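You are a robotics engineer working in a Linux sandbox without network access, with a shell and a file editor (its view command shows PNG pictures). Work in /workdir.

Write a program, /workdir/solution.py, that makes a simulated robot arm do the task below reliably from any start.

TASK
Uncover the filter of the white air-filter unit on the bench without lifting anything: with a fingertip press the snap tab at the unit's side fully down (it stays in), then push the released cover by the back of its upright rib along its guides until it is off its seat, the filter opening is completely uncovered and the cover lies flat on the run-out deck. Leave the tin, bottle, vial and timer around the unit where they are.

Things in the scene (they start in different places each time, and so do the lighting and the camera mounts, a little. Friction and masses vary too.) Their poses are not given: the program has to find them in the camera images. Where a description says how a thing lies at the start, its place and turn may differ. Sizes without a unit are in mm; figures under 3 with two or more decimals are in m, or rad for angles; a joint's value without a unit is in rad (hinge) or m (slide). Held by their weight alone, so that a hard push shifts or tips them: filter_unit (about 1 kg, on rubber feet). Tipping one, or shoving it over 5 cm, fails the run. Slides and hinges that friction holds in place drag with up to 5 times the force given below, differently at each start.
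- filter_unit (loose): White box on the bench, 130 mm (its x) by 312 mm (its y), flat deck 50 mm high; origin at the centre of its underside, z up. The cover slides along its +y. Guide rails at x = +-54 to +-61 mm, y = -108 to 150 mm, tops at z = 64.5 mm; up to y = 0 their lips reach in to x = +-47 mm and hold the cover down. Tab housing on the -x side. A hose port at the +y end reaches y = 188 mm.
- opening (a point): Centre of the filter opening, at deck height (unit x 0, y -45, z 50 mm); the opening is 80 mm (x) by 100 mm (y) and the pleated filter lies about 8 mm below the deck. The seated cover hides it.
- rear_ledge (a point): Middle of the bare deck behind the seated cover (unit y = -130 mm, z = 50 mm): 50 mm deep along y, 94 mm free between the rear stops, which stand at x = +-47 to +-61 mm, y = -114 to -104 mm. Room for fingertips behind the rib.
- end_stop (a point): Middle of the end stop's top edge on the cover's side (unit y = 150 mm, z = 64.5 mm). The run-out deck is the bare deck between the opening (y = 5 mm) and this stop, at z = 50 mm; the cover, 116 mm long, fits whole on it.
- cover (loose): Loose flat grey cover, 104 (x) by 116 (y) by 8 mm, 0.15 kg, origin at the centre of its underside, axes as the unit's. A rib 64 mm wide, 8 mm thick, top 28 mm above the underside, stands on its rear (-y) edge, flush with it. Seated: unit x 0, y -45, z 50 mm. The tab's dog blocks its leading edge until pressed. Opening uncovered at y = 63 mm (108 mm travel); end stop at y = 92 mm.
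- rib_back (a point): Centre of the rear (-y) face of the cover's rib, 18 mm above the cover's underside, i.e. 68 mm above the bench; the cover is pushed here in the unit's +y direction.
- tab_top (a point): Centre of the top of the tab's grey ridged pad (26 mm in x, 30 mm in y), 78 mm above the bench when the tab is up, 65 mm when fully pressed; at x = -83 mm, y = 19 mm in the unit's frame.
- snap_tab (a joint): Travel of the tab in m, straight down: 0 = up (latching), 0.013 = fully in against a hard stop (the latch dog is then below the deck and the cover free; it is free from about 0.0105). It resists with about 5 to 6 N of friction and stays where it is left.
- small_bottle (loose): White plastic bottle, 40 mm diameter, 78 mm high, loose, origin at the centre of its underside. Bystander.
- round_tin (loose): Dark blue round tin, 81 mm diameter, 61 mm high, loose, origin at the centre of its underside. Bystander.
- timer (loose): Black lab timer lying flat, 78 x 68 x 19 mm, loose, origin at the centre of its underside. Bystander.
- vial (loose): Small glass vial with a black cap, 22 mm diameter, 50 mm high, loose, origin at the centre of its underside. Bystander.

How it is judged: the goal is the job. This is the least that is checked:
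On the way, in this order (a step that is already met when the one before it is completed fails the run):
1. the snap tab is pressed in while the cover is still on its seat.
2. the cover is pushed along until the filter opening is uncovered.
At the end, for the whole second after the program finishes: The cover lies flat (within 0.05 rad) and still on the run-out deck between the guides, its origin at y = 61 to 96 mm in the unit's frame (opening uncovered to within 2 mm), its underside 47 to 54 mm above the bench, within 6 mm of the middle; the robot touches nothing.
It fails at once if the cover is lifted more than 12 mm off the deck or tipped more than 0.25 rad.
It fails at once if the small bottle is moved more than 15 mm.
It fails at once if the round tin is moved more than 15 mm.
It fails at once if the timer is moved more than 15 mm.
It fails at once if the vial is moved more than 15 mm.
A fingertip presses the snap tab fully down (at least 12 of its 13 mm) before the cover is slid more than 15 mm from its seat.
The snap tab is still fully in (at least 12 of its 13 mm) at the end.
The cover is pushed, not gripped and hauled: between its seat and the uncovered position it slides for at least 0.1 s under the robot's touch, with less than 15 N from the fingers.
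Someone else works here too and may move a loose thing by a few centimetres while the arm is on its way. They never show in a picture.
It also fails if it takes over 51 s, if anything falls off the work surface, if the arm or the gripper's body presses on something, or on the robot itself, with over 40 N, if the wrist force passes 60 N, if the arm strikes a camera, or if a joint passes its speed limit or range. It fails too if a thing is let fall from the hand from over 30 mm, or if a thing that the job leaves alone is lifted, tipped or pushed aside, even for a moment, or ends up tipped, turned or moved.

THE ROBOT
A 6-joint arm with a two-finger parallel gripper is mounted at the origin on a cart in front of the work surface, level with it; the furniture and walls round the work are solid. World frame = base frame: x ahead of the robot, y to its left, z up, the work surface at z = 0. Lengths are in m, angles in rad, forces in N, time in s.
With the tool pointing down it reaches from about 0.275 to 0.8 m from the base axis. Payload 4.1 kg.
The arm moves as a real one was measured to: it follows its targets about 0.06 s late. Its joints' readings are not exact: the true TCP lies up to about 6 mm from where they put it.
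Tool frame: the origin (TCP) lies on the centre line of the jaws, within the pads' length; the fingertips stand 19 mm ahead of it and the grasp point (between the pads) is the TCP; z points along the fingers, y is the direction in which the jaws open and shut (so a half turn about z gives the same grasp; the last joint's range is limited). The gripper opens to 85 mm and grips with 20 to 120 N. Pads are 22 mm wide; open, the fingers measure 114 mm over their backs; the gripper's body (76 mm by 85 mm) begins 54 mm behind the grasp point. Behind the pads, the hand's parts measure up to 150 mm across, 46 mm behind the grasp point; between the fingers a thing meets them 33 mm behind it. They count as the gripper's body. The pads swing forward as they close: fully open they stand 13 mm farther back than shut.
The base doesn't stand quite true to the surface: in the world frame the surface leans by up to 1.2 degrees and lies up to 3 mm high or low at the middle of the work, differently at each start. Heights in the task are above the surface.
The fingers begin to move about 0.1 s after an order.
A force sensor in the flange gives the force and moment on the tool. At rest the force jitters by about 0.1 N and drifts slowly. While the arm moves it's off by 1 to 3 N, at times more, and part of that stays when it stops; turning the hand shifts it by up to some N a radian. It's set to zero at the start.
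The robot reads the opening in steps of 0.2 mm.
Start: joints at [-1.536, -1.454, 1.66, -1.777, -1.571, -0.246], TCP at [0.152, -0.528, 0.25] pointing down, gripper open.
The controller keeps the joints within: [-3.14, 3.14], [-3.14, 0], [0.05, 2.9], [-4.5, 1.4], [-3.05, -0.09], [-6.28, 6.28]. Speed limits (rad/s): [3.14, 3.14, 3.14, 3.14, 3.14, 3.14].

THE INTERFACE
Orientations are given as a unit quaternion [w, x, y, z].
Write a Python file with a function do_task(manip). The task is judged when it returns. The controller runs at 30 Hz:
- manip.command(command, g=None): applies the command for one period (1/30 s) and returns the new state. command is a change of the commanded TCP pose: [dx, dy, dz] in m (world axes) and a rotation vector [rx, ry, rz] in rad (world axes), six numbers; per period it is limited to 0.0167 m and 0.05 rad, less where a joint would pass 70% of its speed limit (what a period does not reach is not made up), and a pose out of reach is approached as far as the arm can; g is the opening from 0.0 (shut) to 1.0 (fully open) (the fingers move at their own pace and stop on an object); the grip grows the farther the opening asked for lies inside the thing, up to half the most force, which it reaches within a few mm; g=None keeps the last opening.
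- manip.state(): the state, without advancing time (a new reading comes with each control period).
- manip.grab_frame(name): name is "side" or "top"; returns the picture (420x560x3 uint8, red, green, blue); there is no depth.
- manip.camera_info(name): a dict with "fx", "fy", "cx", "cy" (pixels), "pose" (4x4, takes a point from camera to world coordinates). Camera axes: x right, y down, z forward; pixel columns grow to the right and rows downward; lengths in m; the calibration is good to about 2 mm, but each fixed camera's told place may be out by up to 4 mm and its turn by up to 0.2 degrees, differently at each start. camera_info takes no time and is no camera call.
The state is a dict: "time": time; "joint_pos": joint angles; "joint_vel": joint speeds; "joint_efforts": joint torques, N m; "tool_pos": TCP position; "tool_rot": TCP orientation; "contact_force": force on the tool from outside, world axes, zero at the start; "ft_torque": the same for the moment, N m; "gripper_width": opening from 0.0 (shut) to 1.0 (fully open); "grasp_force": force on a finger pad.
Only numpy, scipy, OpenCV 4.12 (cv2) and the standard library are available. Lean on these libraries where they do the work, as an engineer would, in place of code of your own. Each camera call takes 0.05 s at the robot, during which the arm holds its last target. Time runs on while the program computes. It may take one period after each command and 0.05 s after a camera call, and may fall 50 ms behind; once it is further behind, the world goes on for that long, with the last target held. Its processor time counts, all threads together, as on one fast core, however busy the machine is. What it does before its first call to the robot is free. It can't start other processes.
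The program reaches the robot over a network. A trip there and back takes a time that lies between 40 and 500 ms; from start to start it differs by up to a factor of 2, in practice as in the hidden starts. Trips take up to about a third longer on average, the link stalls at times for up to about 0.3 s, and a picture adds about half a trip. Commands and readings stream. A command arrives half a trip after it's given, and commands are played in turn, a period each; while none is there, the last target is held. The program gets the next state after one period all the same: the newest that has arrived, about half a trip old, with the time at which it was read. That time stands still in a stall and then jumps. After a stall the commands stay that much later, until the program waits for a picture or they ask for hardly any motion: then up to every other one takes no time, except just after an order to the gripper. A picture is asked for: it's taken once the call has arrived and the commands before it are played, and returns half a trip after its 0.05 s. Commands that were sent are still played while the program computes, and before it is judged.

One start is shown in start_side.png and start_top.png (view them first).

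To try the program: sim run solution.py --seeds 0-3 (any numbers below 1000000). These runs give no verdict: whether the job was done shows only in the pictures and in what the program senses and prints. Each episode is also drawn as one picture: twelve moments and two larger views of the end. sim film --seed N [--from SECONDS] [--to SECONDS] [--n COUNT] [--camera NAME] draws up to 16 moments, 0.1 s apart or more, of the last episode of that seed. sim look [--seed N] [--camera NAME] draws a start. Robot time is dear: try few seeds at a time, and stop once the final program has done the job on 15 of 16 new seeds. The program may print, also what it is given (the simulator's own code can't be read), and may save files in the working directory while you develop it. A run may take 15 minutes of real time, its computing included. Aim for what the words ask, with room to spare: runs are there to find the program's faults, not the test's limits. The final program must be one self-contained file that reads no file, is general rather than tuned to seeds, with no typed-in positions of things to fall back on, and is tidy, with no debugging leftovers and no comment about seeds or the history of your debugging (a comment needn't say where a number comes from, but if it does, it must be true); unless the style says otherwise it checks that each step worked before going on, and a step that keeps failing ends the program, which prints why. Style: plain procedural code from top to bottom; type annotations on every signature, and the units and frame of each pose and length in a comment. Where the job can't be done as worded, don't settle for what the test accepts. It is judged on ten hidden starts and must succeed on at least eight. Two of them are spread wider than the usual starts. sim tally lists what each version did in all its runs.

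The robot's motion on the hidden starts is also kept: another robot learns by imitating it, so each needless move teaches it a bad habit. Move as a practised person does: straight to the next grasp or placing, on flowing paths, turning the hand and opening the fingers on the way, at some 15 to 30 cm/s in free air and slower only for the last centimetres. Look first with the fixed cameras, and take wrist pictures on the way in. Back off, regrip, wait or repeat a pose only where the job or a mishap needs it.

View /workdir/start_side.png

View /workdir/start_top.png

```bash
cd /workdir; ls -la; sim --help; sim run --help; sim look --help; nproc; python3 -c "import cv2,scipy,sys;print(cv2.__version__,scipy.__version__,sys.version)"
```

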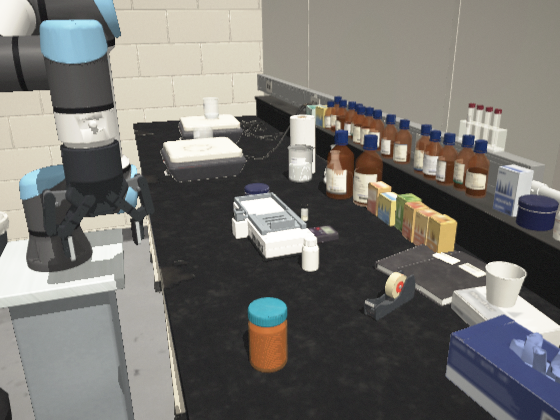

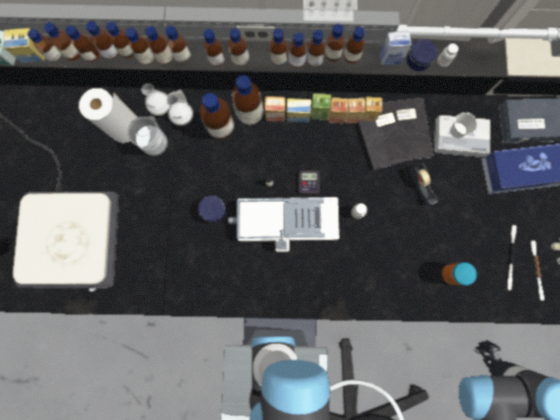

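```text
total 700
drwxr-xr-x  3 agent agent   4096 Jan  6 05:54 .
drwxr-xr-x 23 root  root    4096 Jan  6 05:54 ..
drwxr-xr-x  2 agent agent   4096 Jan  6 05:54 pics
-rw-r--r--  1 agent agent 334791 Jan  1  1970 start_side.png
-rw-r--r--  1 agent agent 365436 Jan  1  1970 start_top.png
usage: sim [-h] {run,look,film,tally} ...

positional arguments:
  {run,look,film,tally}

options:
  -h, --help            show this help message and exit
usage: sim run [-h] [--seeds SEEDS] [--film] program

positional arguments:
  program

options:
  -h, --help     show this help message and exit
  --seeds SEEDS
  --film
usage: sim look [-h] [--seed SEED] [--camera CAMERA]

options:
  -h, --help       show this help message and exit
  --seed SEED
  --camera CAMERA
4
4.12.0 1.16.1 3.13.15 (main, Aug  5 2026, 12:25:43) [GCC 15.3.0]
```

```bash
cd /workdir; mkdir -p data; cat > cap.py <<'E'
import numpy as np, cv2, pickle, time, os
def do_task(manip):
    s=manip.state(); print(s)
    d={}
    for n in ("top","side"):
        d[n]=manip.grab_frame(n); d[n+"_i"]=manip.camera_info(n); print(n,d[n+"_i"],manip.state()["time"])
    d["top2"]=manip.grab_frame("top")
    for i in range(5): print(manip.command([0]*6)["time"])
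    k=len(os.listdir("/workdir/data"))
    pickle.dump(d,open(f"/workdir/data/{k:03d}_{os.getpid()}.pkl","wb"))
E
sim run cap.py --seeds 0-3; ls data pics; sim look --seed 5; sim tally
```

```text
seed 0: ran (2.15 s, 0.07 s of it while the program computed)
  peaks (forces smoothed over 0.04 s; joint_speed as a share of its limit): {'wrist_N': 0.02, 'joint_speed': 0.0}
  printed:
    {'time': 0.0, 'joint_pos': array([-1.53612 , -1.453512,  1.660032, -1.777296, -1.5708  , -0.246156]), 'joint_vel': array([ 0.0019839 , -0.0007755 , -0.003639  , -0.00116339, -0.00305349,
            0.00016997]), 'joint_efforts': array([-1.64400021e-01, -2.75223750e+01, -2.27358723e+01, -2.54218073e+00,
            4.77031616e-04,  1.90821533e-03]), 'tool_pos': array([ 0.15241104, -0.52843032,  0.25029665]), 'tool_rot': array([-6.75060878e-06,  7.99110588e-01, -6.01184055e-01, -7.81645941e-06]), 'contact_force': array([0., 0., 0.]), 'ft_torque': array([-9.06042205e-05, -1.27483033e-03,  7.71158123e-04]), 'grasp_force': 0.0, 'gripper_width': 1.0001405152224825}
    top {'fx': 425.78242704448303, 'fy': 425.78242704448303, 'cx': 287.1331889043993, 'cy': 206.47969587551435, 'pose': array([[ 0.00402269, -0.98552809,  0.16946443,  0.36521576],
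           [-0.99995438, -0.00249624,  0.00921959, -0.04296241],
           [-0.00866314, -0.16949379, -0.98549318,  1.37369569],
           [ 0.        ,  0.        ,  0.        ,  1.        ]])} 0.2167
    side {'fx': 487.4028529254043, 'fy': 487.4028529254043, 'cx': 282.59963230428093, 'cy': 204.8794956803464, 'pose': array([[ 0.94702063, -0.13080887,  0.29332741,  0.18795676],
           [-0.32022426, -0.31443026,  0.89363865, -1.22769022],
           [-0.02466485, -0.94022479, -0.33966012,  0.52611524],
           [ 0.        ,  0.        ,  0.        ,  1.        ]])} 0.4
    0.6083
    0.6417
    0.6667
    0.7083
    0.7167
seed 1: ran (2.09 s, 0.09 s of it while the program computed)
  peaks (forces smoothed over 0.04 s; joint_speed as a share of its limit): {'wrist_N': 0.02, 'joint_speed': 0.0}
  printed:
    {'time': 0.0, 'joint_pos': array([-1.536096, -1.453488,  1.660008, -1.77732 , -1.570788, -0.246084]), 'joint_vel': array([-0.00069074,  0.00058114, -0.00255223, -0.00032492,  0.0033377 ,
            0.00267643]), 'joint_efforts': array([ 4.91413835e-01, -2.79840580e+01, -2.26622444e+01, -2.52222511e+00,
            3.25842880e-02,  4.34094545e-03]), 'tool_pos': array([ 0.15242734, -0.52844278,  0.25029786]), 'tool_rot': array([-1.18853331e-06,  7.99096160e-01, -6.01203233e-01,  4.39253638e-06]), 'contact_force': array([0., 0., 0.]), 'ft_torque': array([0.01477601, 0.0098501 , 0.00556776]), 'grasp_force': 0.0, 'gripper_width': 1.0001405152224825}
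    top {'fx': 425.78242704448303, 'fy': 425.78242704448303, 'cx': 287.1331889043993, 'cy': 206.47969587551435, 'pose': array([[-0.01909162, -0.99146571,  0.1289622 ,  0.38967029],
           [-0.99979544,  0.01807035, -0.00908473, -0.03761715],
           [ 0.00667681, -0.12910926, -0.9916079 ,  1.37110569],
           [ 0.        ,  0.        ,  0.        ,  1.        ]])} 0.2083
    side {'fx': 487.4028529254043, 'fy': 487.4028529254043, 'cx': 282.59963230428093, 'cy': 204.8794956803464, 'pose': array([[ 0.95139569, -0.14079711,  0.27390218,  0.21463376],
           [-0.30692969, -0.36040431,  0.8808535 , -1.2159444 ],
           [-0.0253061 , -0.92210894, -0.38610193,  0.56663443],
           [ 0.        ,  0.        ,  0.        ,  1.        ]])} 0.3833
    0.575
    0.6083
    0.6333
    0.6583
    0.7083
seed 2: ran (2.25 s, 0.12 s of it while the program computed)
  peaks (forces smoothed over 0.04 s; joint_speed as a share of its limit): {'wrist_N': 0.02, 'joint_speed': 0.0}
  printed:
    {'time': 0.0, 'joint_pos': array([-1.53606 , -1.453488,  1.66002 , -1.777296, -1.570824, -0.246072]), 'joint_vel': array([-0.00088027, -0.00121735,  0.00199884,  0.000909  ,  0.0016893 ,
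           -0.00256261]), 'joint_efforts': array([-3.17260361e-01, -2.74288713e+01, -2.27502247e+01, -2.54647114e+00,
           -5.58472889e-03, -3.33996723e-03]), 'tool_pos': array([ 0.15243686, -0.52842749,  0.25028965]), 'tool_rot': array([-3.87349981e-06,  7.99103374e-01, -6.01193644e-01, -2.09213524e-05]), 'contact_force': array([0., 0., 0.]), 'ft_torque': array([-0.00022683,  0.00214663,  0.00161876]), 'grasp_force': 0.0, 'gripper_width': 1.0001405152224825}
    top {'fx': 425.78242704448303, 'fy': 425.78242704448303, 'cx': 287.1331889043993, 'cy': 206.47969587551435, 'pose': array([[-0.02872313, -0.98538201,  0.16792042,  0.3466034 ],
           [-0.99936616,  0.03184296,  0.01591563, -0.06502633],
           [-0.02103006, -0.16735684, -0.98567207,  1.39303656],
           [ 0.        ,  0.        ,  0.        ,  1.        ]])} 0.3417
    side {'fx': 487.4028529254043, 'fy': 487.4028529254043, 'cx': 282.59963230428093, 'cy': 204.8794956803464, 'pose': array([[ 0.9512838 , -0.11970602,  0.28412955,  0.20790952],
           [-0.30774086, -0.31236008,  0.89873619, -1.23040574],
           [-0.0188334 , -0.94239145, -0.33398152,  0.53582435],
           [ 0.        ,  0.        ,  0.        ,  1.        ]])} 0.525
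    0.7333
    0.7583
    0.7917
    0.825
    0.8583
seed 3: ran (2.0 s)
  peaks (forces smoothed over 0.04 s; joint_speed as a share of its limit): {'wrist_N': 0.02, 'joint_speed': 0.0}
  printed:
    {'time': 0.0, 'joint_pos': array([-1.536084, -1.453488,  1.659996, -1.777296, -1.570764, -0.246096]), 'joint_vel': array([-0.00166649,  0.00160044, -0.00045699,  0.00214882, -0.00137255,
           -0.00162937]), 'joint_efforts': array([-6.33651292e-01, -2.77663241e+01, -2.26988296e+01, -2.52717118e+00,
           -2.95682280e-02, -6.81445807e-04]), 'tool_pos': array([ 0.15243971, -0.52843865,  0.25030126]), 'tool_rot': array([-1.33978531e-05,  7.99103374e-01, -6.01193644e-01,  9.95423665e-06]), 'contact_force': array([0., 0., 0.]), 'ft_torque': array([-0.01163233,  0.00182194,  0.00886762]), 'grasp_force': 0.0, 'gripper_width': 1.0001405152224825}
    top {'fx': 425.78242704448303, 'fy': 425.78242704448303, 'cx': 287.1331889043993, 'cy': 206.47969587551435, 'pose': array([[-0.01227613, -0.98498833,  0.17218385,  0.33946349],
           [-0.99985605,  0.01410889,  0.00942438, -0.05421955],
           [-0.01171222, -0.17204337, -0.98501975,  1.3830443 ],
           [ 0.        ,  0.        ,  0.        ,  1.        ]])} 0.1333
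    side {'fx': 487.4028529254043, 'fy': 487.4028529254043, 'cx': 282.59963230428093, 'cy': 204.8794956803464, 'pose': array([[ 0.9509287 , -0.06887067,  0.30164786,  0.1766886 ],
           [-0.30626754, -0.34810989,  0.88601337, -1.22931312],
           [ 0.04398626, -0.9349205 , -0.35212054,  0.53341964],
           [ 0.        ,  0.        ,  0.        ,  1.        ]])} 0.2917
    0.4917
    0.5167
    0.5583
    0.5833
    0.625
seed 0 drawn, picture: /workdir/pics/film_4_0.png
seed 1 drawn, picture: /workdir/pics/film_4_1.png
seed 2 drawn, picture: /workdir/pics/film_4_2.png
seed 3 drawn, picture: /workdir/pics/film_4_3.png
4 run
data:
000_936.pkl
001_930.pkl
002_931.pkl
003_935.pkl

pics:
film_4_0.png
film_4_1.png
film_4_2.png
film_4_3.png
picture: /workdir/pics/look_1.png
version 1, cap.py: 4 runs, on seeds 0-3; peak wrist force 0 N, highest fall 0 mm, largest shift of a thing to be left alone 0 mm
The program as it stands hasn't run.
```

```bash
cd /workdir; cat > view.py <<'E'
import numpy as np, cv2, pickle, glob,sys
def proj(i,p):
    T=np.linalg.inv(i['pose']); q=T[:3,:3]@p+T[:3,3]; return np.array([i['fx']*q[0]/q[2]+i['cx'],i['fy']*q[1]/q[2]+i['cy']])
rows=[]
for f in sorted(glob.glob('data/*.pkl'))[:4]:
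    d=pickle.load(open(f,'rb')); r=[]
    for n in('top','side'):
        u,v=proj(d[n+'_i'],np.array([.53,-.05,.05])).astype(int)
        r.append(cv2.resize(d[n][v-55:v+55,u-100:u+100,::-1],None,fx=4,fy=4,interpolation=cv2.INTER_CUBIC))
    rows.append(np.hstack(r))
    print(np.std(d['top'].astype(float)-d['top2']))
cv2.imwrite('v.png',np.vstack(rows))
E
python3 view.py
```

View /workdir/v.png

View /workdir/pics/film_4_0.png

```text
3.461611251276415
3.35274323144326
3.1941525055124513
3.1550304756427408
```

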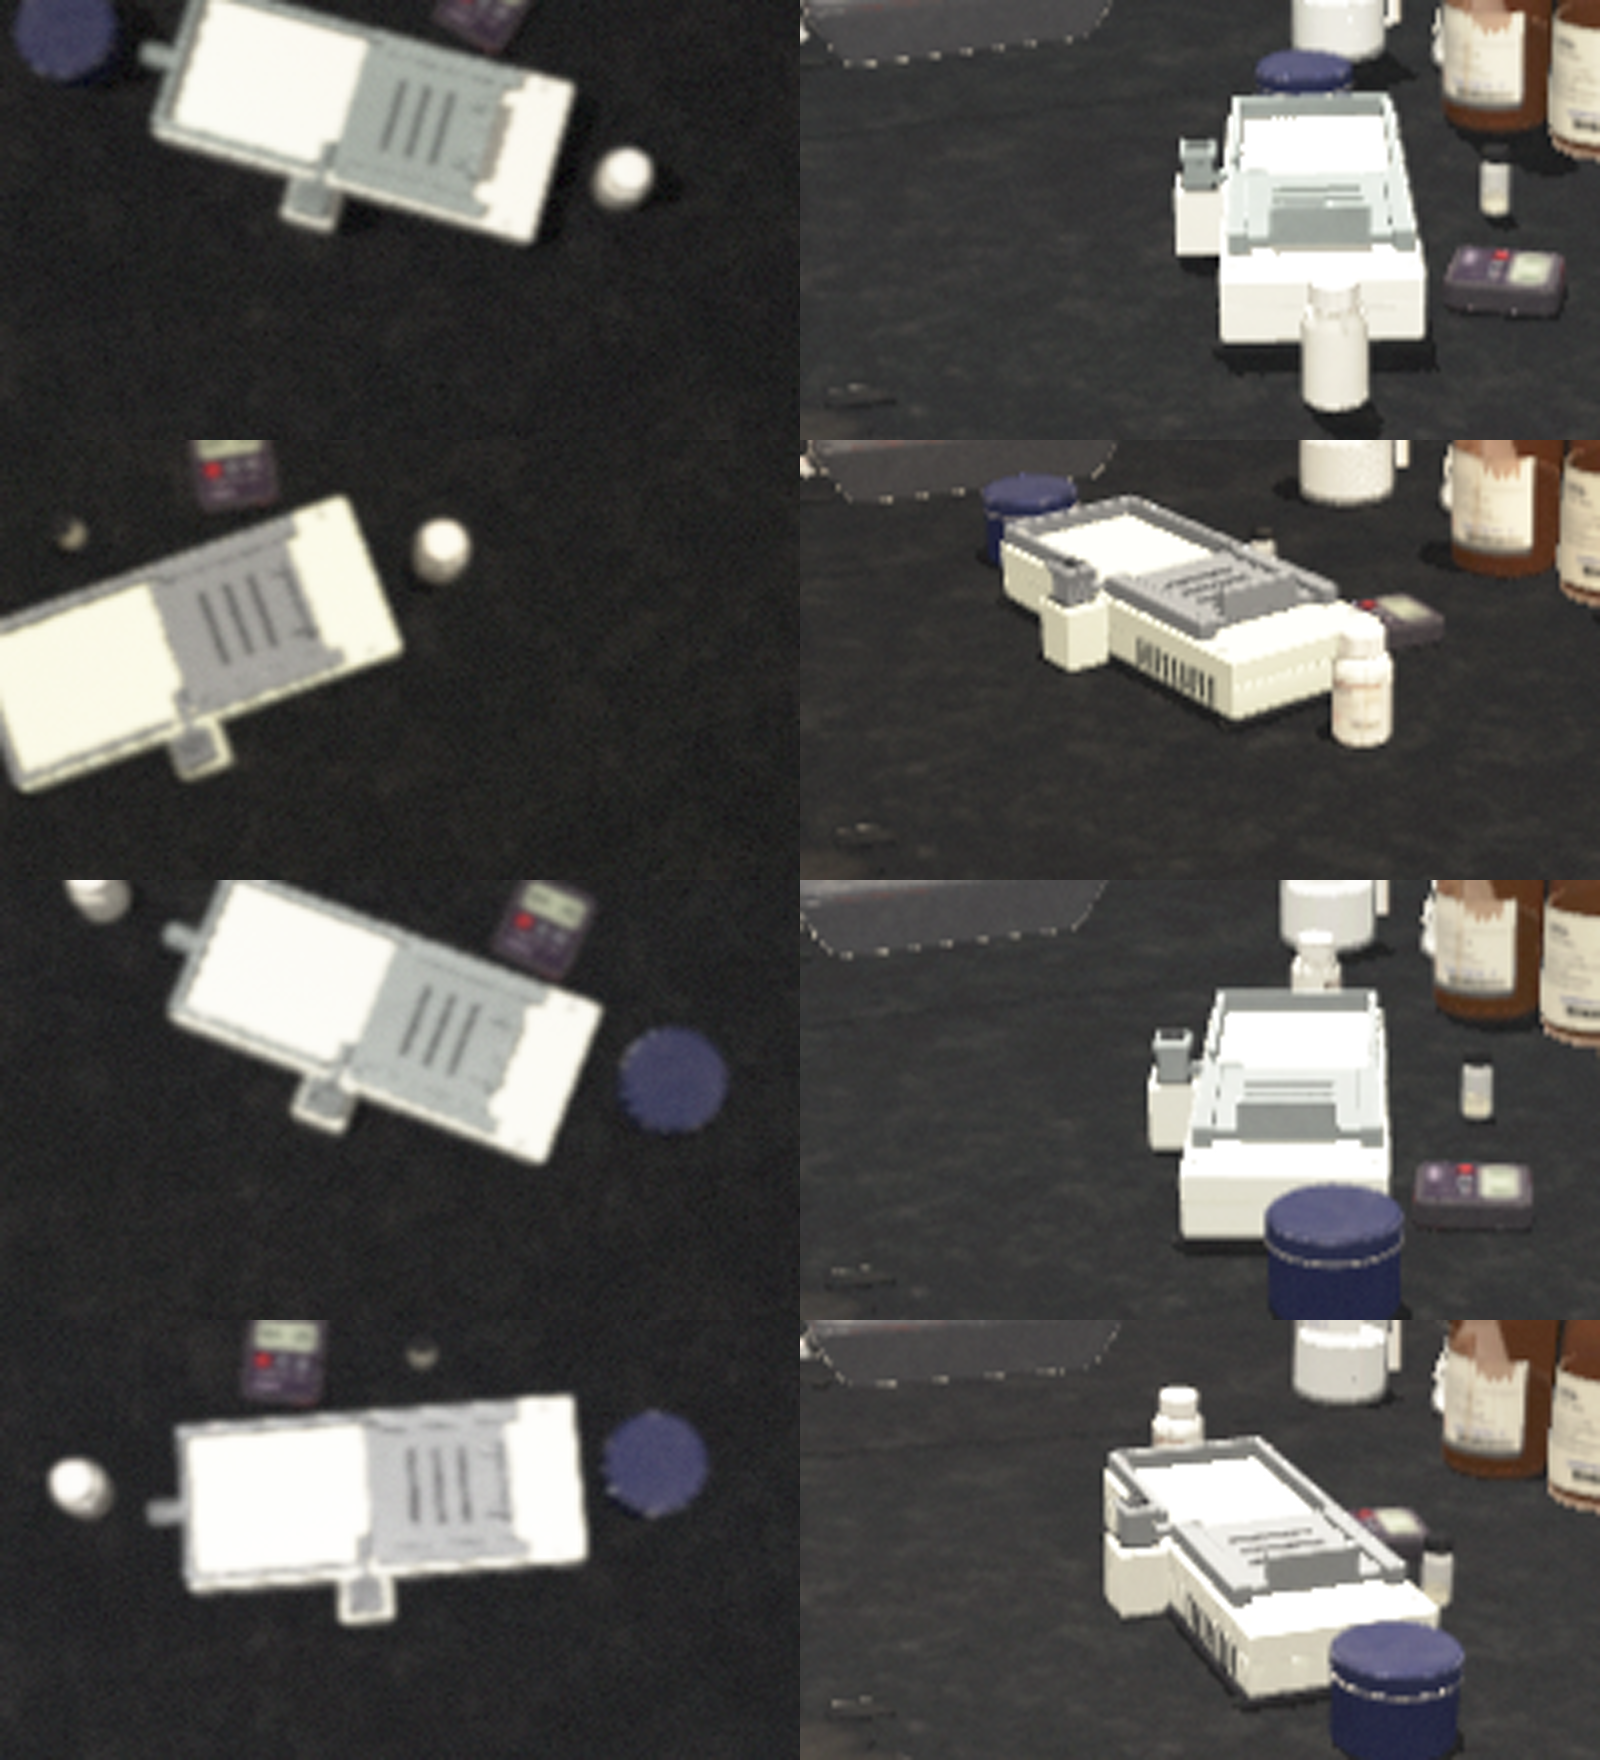

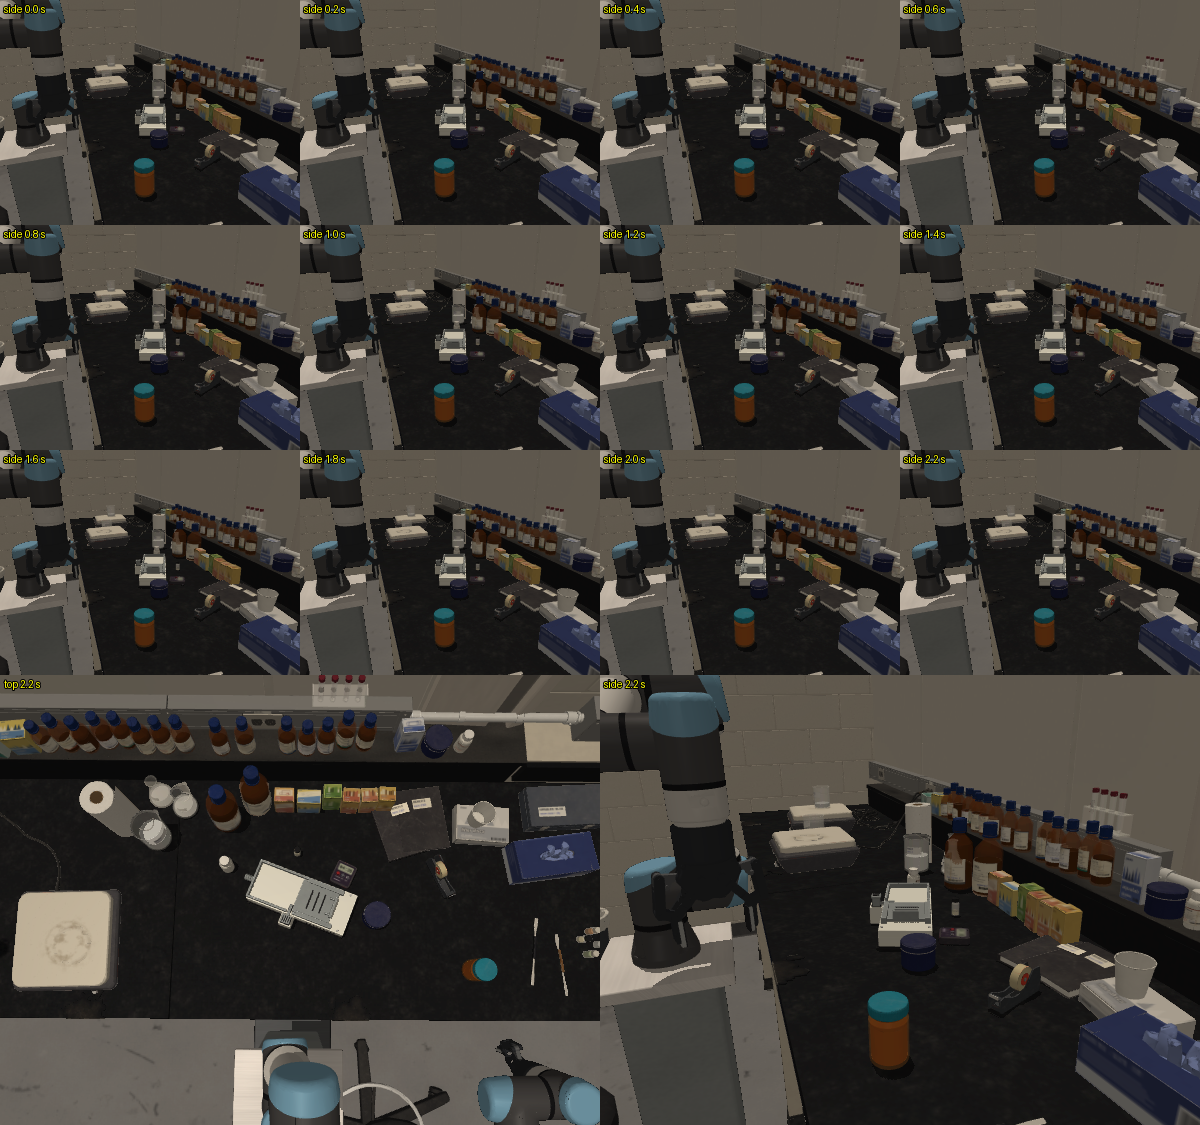

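```bash
cd /workdir; cat > rect.py <<'E'
import numpy as np, cv2, pickle, glob,sys
def proj(i,p):
    T=np.linalg.inv(i['pose']); q=p@T[:3,:3].T+T[:3,3]; return np.stack([i['fx']*q[...,0]/q[...,2]+i['cx'],i['fy']*q[...,1]/q[...,2]+i['cy']],-1)
def samp(img,i,P):
    uv=proj(i,P).astype(np.float32); return cv2.remap(img,uv[...,0],uv[...,1],cv2.INTER_CUBIC)
def rough(img,i):
    X,Y=np.meshgrid(np.arange(.25,.85,.002),np.arange(-.45,.45,.002))
    g=samp(img,i,np.stack([X,Y,0*X+.05],-1)).mean(2)
    m=cv2.morphologyEx((g>95).astype(np.uint8),cv2.MORPH_CLOSE,np.ones((5,5)));m=cv2.morphologyEx(m,cv2.MORPH_OPEN,cv2.getStructuringElement(cv2.MORPH_ELLIPSE,(27,27)))
    rs=[cv2.minAreaRect(c) for c in cv2.findContours(m,0,1)[0]]
    c,s,a=min(rs,key=lambda r:abs(min(r[1])-65)+abs(max(r[1])-156))
    a=np.radians(a if s[0]<s[1] else a-90); a=(a+np.pi/2)%np.pi-np.pi/2
    return np.array([.25+c[0]*.002,-.45+c[1]*.002,a]),s
if __name__=='__main__':
  out=[]
  for f in sorted(glob.glob('data/*.pkl'))[:4]:
    d=pickle.load(open(f,'rb')); p,s=rough(d['top'],d['top_i']); print(p,s)
    X,Y=np.meshgrid(np.arange(-.12,.08,.0005),np.arange(.2,-.2,-.0005))
    c,s=np.cos(p[2]),np.sin(p[2])
    o=samp(d['top'],d['top_i'],np.stack([p[0]+c*X-s*Y,p[1]+s*X+c*Y,0*X+.05],-1))[...,::-1].copy()
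    for x in(-100,-65,0,65): cv2.line(o,(2*(x+120),0),(2*(x+120),800),(0,0,255))
    for y in(-156,-103,0,13,38,156): cv2.line(o,(0,400-2*y),(400,400-2*y),(0,0,255))
    out.append(o)
  cv2.imwrite('v.png',np.hstack(out))
E
python3 rect.py
```

View /workdir/v.png

```text
[ 0.6152728  -0.0140954  -0.30940552] (162.75509643554688, 77.5831069946289)
[0.54064731 0.11919427 0.34421866] (77.27863311767578, 162.14126586914062)
[ 0.59428333 -0.02953415 -0.37170898] (163.19100952148438, 78.29505157470703)
[ 0.56407574 -0.03062451  0.07074787] (77.41215515136719, 162.36447143554688)
```

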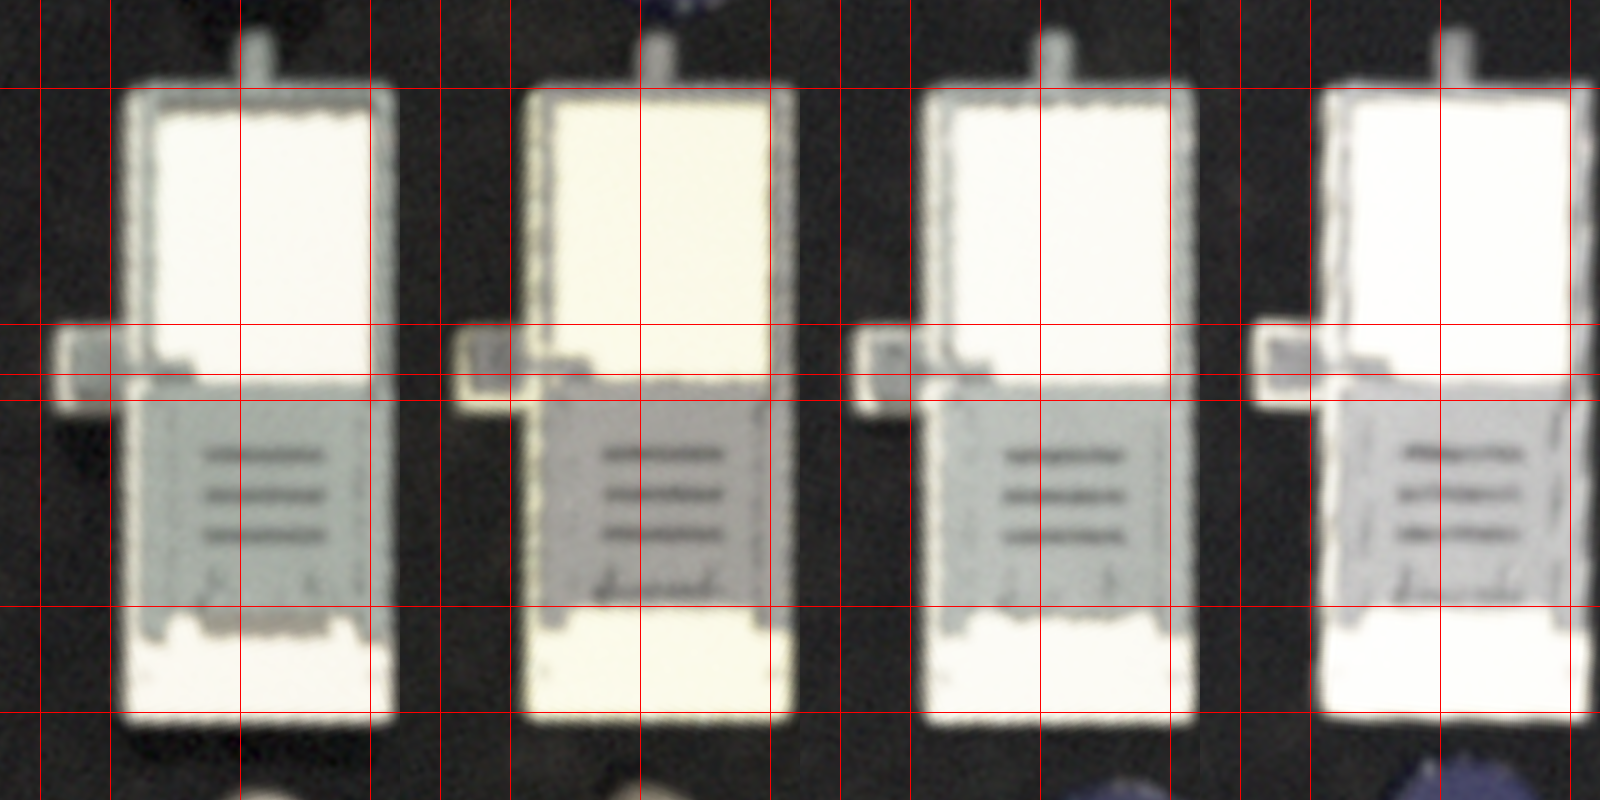

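```bash
cd /workdir; cat > vis.py <<'E'
import numpy as np, cv2
from scipy.ndimage import map_coordinates
from scipy.optimize import least_squares
from rect import proj, samp, rough
def to_world(p,P):
    c,s=np.cos(p[2]),np.sin(p[2]); R=np.array([[c,-s,0],[s,c,0],[0,0,1]])
    return np.asarray(P)@R.T+[p[0],p[1],p[3] if len(p)>3 else 0]
def box(x0,x1,y0,y1,z0,z1): return np.array([[x,y,z] for x in(x0,x1) for y in(y0,y1) for z in(z0,z1)])
BODY=np.vstack([box(-.065,.065,-.156,.156,.003,.05),box(-.061,.061,-.114,.156,.05,.0645)])
HOUS=box(-.101,-.065,-.002,.040,.003,.05)
def outline(p,i):
    hulls=[]
    for B in (BODY,HOUS):
        uv=proj(i,to_world(p,B)).astype(np.float32); k=cv2.convexHull(uv,returnPoints=False)[:,0]; hulls.append((B[k],uv[k]))
    out=[]
    for j,(B,uv) in enumerate(hulls):
        for a in range(len(B)):
            b=(a+1)%len(B); n=int(np.linalg.norm(uv[a]-uv[b])/2)
            for t in (np.arange(n)+.5)/max(n,1):
                q=uv[a]+t*(uv[b]-uv[a])
                if cv2.pointPolygonTest(hulls[1-j][1],(float(q[0]),float(q[1])),True)<-1.5: out.append(B[a]+t*(B[b]-B[a]))
    return np.array(out)
def sdf(img,th=110):
    g=cv2.resize(img.mean(2).astype(np.float32),None,fx=3,fy=3,interpolation=cv2.INTER_LINEAR)
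    m=(g>th).astype(np.uint8)
    return (cv2.distanceTransform(1-m,cv2.DIST_L2,3)-cv2.distanceTransform(m,cv2.DIST_L2,3))/3
def fit(p,views):
    for sc in (2,.6):
        vs=[(D,i,outline(p,i)) for D,i in views]
        def res(q): return np.concatenate([map_coordinates(D,(proj(i,to_world(q,O))*3+1).T[::-1],order=1) for D,i,O in vs])
        r=least_squares(res,p,loss='cauchy',f_scale=sc,x_scale=[.003,.003,.02,.003][:len(p)],diff_step=None); p=r.x
    return p,np.mean(abs(r.fun)<1)
if __name__=='__main__':
  import glob,pickle; np.set_printoptions(precision=4,suppress=True); rows=[]
  for f in sorted(glob.glob('data/*.pkl'))[:4]:
    d=pickle.load(open(f,'rb')); p,s=rough(d['top'],d['top_i'])
    T=(sdf(d['top']),d['top_i']);S=(sdf(d['side']),d['side_i'])
    a=fit(p,[T]);print(a,fit(a[0],[S]),b:=fit(np.r_[a[0],0],[T,S]))
    r=[]
    for n in('top','side'):
        u,v=proj(d[n+'_i'],to_world(b[0],[0,0,.04])).astype(int)
        o=cv2.resize(d[n][v-50:v+50,u-80:u+80,::-1],None,fx=4,fy=4,interpolation=cv2.INTER_CUBIC)
        for q in proj(d[n+'_i'],to_world(b[0],outline(b[0],d[n+'_i']))): cv2.circle(o,tuple(((q-[u-80,v-50])*4+1.5).round().astype(int)),1,(0,0,255),-1)
        r.append(o)
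    rows.append(np.hstack(r))
  cv2.imwrite('v.png',np.vstack(rows))
E
python3 vis.py
cat > exp.py <<'E'
import sys; sys.path.insert(0,'/workdir')
import numpy as np, pickle, os
from scipy.spatial.transform import Rotation as R
from vis import *
def do_task(m):
    log=[];fr=[]
    def snap(tag):
        d={'tag':tag}
        for n in('top','side'): d[n]=m.grab_frame(n); d[n+'_i']=m.camera_info(n)
        d['s']=m.state(); fr.append(d); return d
    d=snap('start'); p,_=rough(d['top'],d['top_i']); p,_=fit(p,[(sdf(d['top']),d['top_i'])])
    s=m.state(); cur=s['tool_pos'].copy()
    def step(dp,dr=0,g=None):
        nonlocal cur
        cur=cur+dp; s=m.command([*dp,0,0,dr],g); log.append((s,cur.copy())); return s
    def go(t,v,dr=0,g=None):
        n=max(4,int(np.linalg.norm(t-cur)/v*30*1.5)); a=cur.copy(); u=np.linspace(0,1,n+1); u=u*u*(3-2*u)
        for k in range(n): step((t-a)*(u[k+1]-u[k]),dr*(u[k+1]-u[k]),g)
    q=s['tool_rot']; Y=R.from_quat([*q[1:],q[0]]).as_matrix()[:,1]; yaw=np.arctan2(-Y[1],-Y[0])
    a=cur.copy(); h=to_world(p,[-.083,.019,.078+.019+.04])
    for k in range(1,6):
        t=a+(h-a)*k/5; t[2]=a[2]+(h[2]-a[2])*(k/5)**3
        go(t,.3,(p[2]-yaw)/5,0.); d=snap(f'way{k}')
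    p2,ok=fit(p,[(sdf(d['top']),d['top_i']),(sdf(d['side']),d['side_i'])]); print(p,p2,ok)
    try:
        if ok<.5: return
        go(to_world(p2,[-.083,.019,.078+.019+.014]),.1)
        for k in range(8): s=step(np.zeros(3))
        f0=s['contact_force']
        for k in range(170):
            s=step(np.array([0,0,-.008/30]))
            if (s['contact_force']-f0)[2]>34: break
        go(cur+[0,0,.045],.1); snap('pressed')
        go(to_world(p2,[0,-.13,.078+.019+.03]),.2); snap('ledge')
        go(to_world(p2,[0,-.13,.064+.019]),.08)
        go(to_world(p2,[0,.010,.064+.019]),.08); snap('pushed')
        go(to_world(p2,[0,.0,.17]),.15); snap('end')
    finally:
        pickle.dump((log,fr,p),open(f'/workdir/data/exp_{p[0]:.3f}_{p[1]:.3f}.pk','wb')); print(f'exp_{p[0]:.3f}_{p[1]:.3f}')
E
```

View /workdir/v.png

```text
(array([ 0.626 , -0.0195, -0.3089]), np.float64(0.8345323741007195)) (array([ 0.6235, -0.0093, -0.3102]), np.float64(0.6513761467889908)) (array([ 0.6219, -0.0217, -0.3219,  0.0079]), np.float64(0.696))
(array([0.5525, 0.1198, 0.3418]), np.float64(0.9583333333333334)) (array([0.5592, 0.1163, 0.3542]), np.float64(0.7155172413793104)) (array([ 0.5532,  0.1184,  0.341 , -0.0007]), np.float64(0.7015503875968992))
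(array([ 0.6042, -0.035 , -0.37  ]), np.float64(0.8368794326241135)) (array([ 0.6026, -0.0247, -0.3716]), np.float64(0.7777777777777778)) (array([ 0.6012, -0.0387, -0.3719,  0.0061]), np.float64(0.6825396825396826))
(array([ 0.5743, -0.0321,  0.0659]), np.float64(0.851063829787234)) (array([ 0.5749, -0.0345,  0.0637]), np.float64(0.6724137931034483)) (array([ 0.5748, -0.0314,  0.0668, -0.0019]), np.float64(0.7704280155642024))
```

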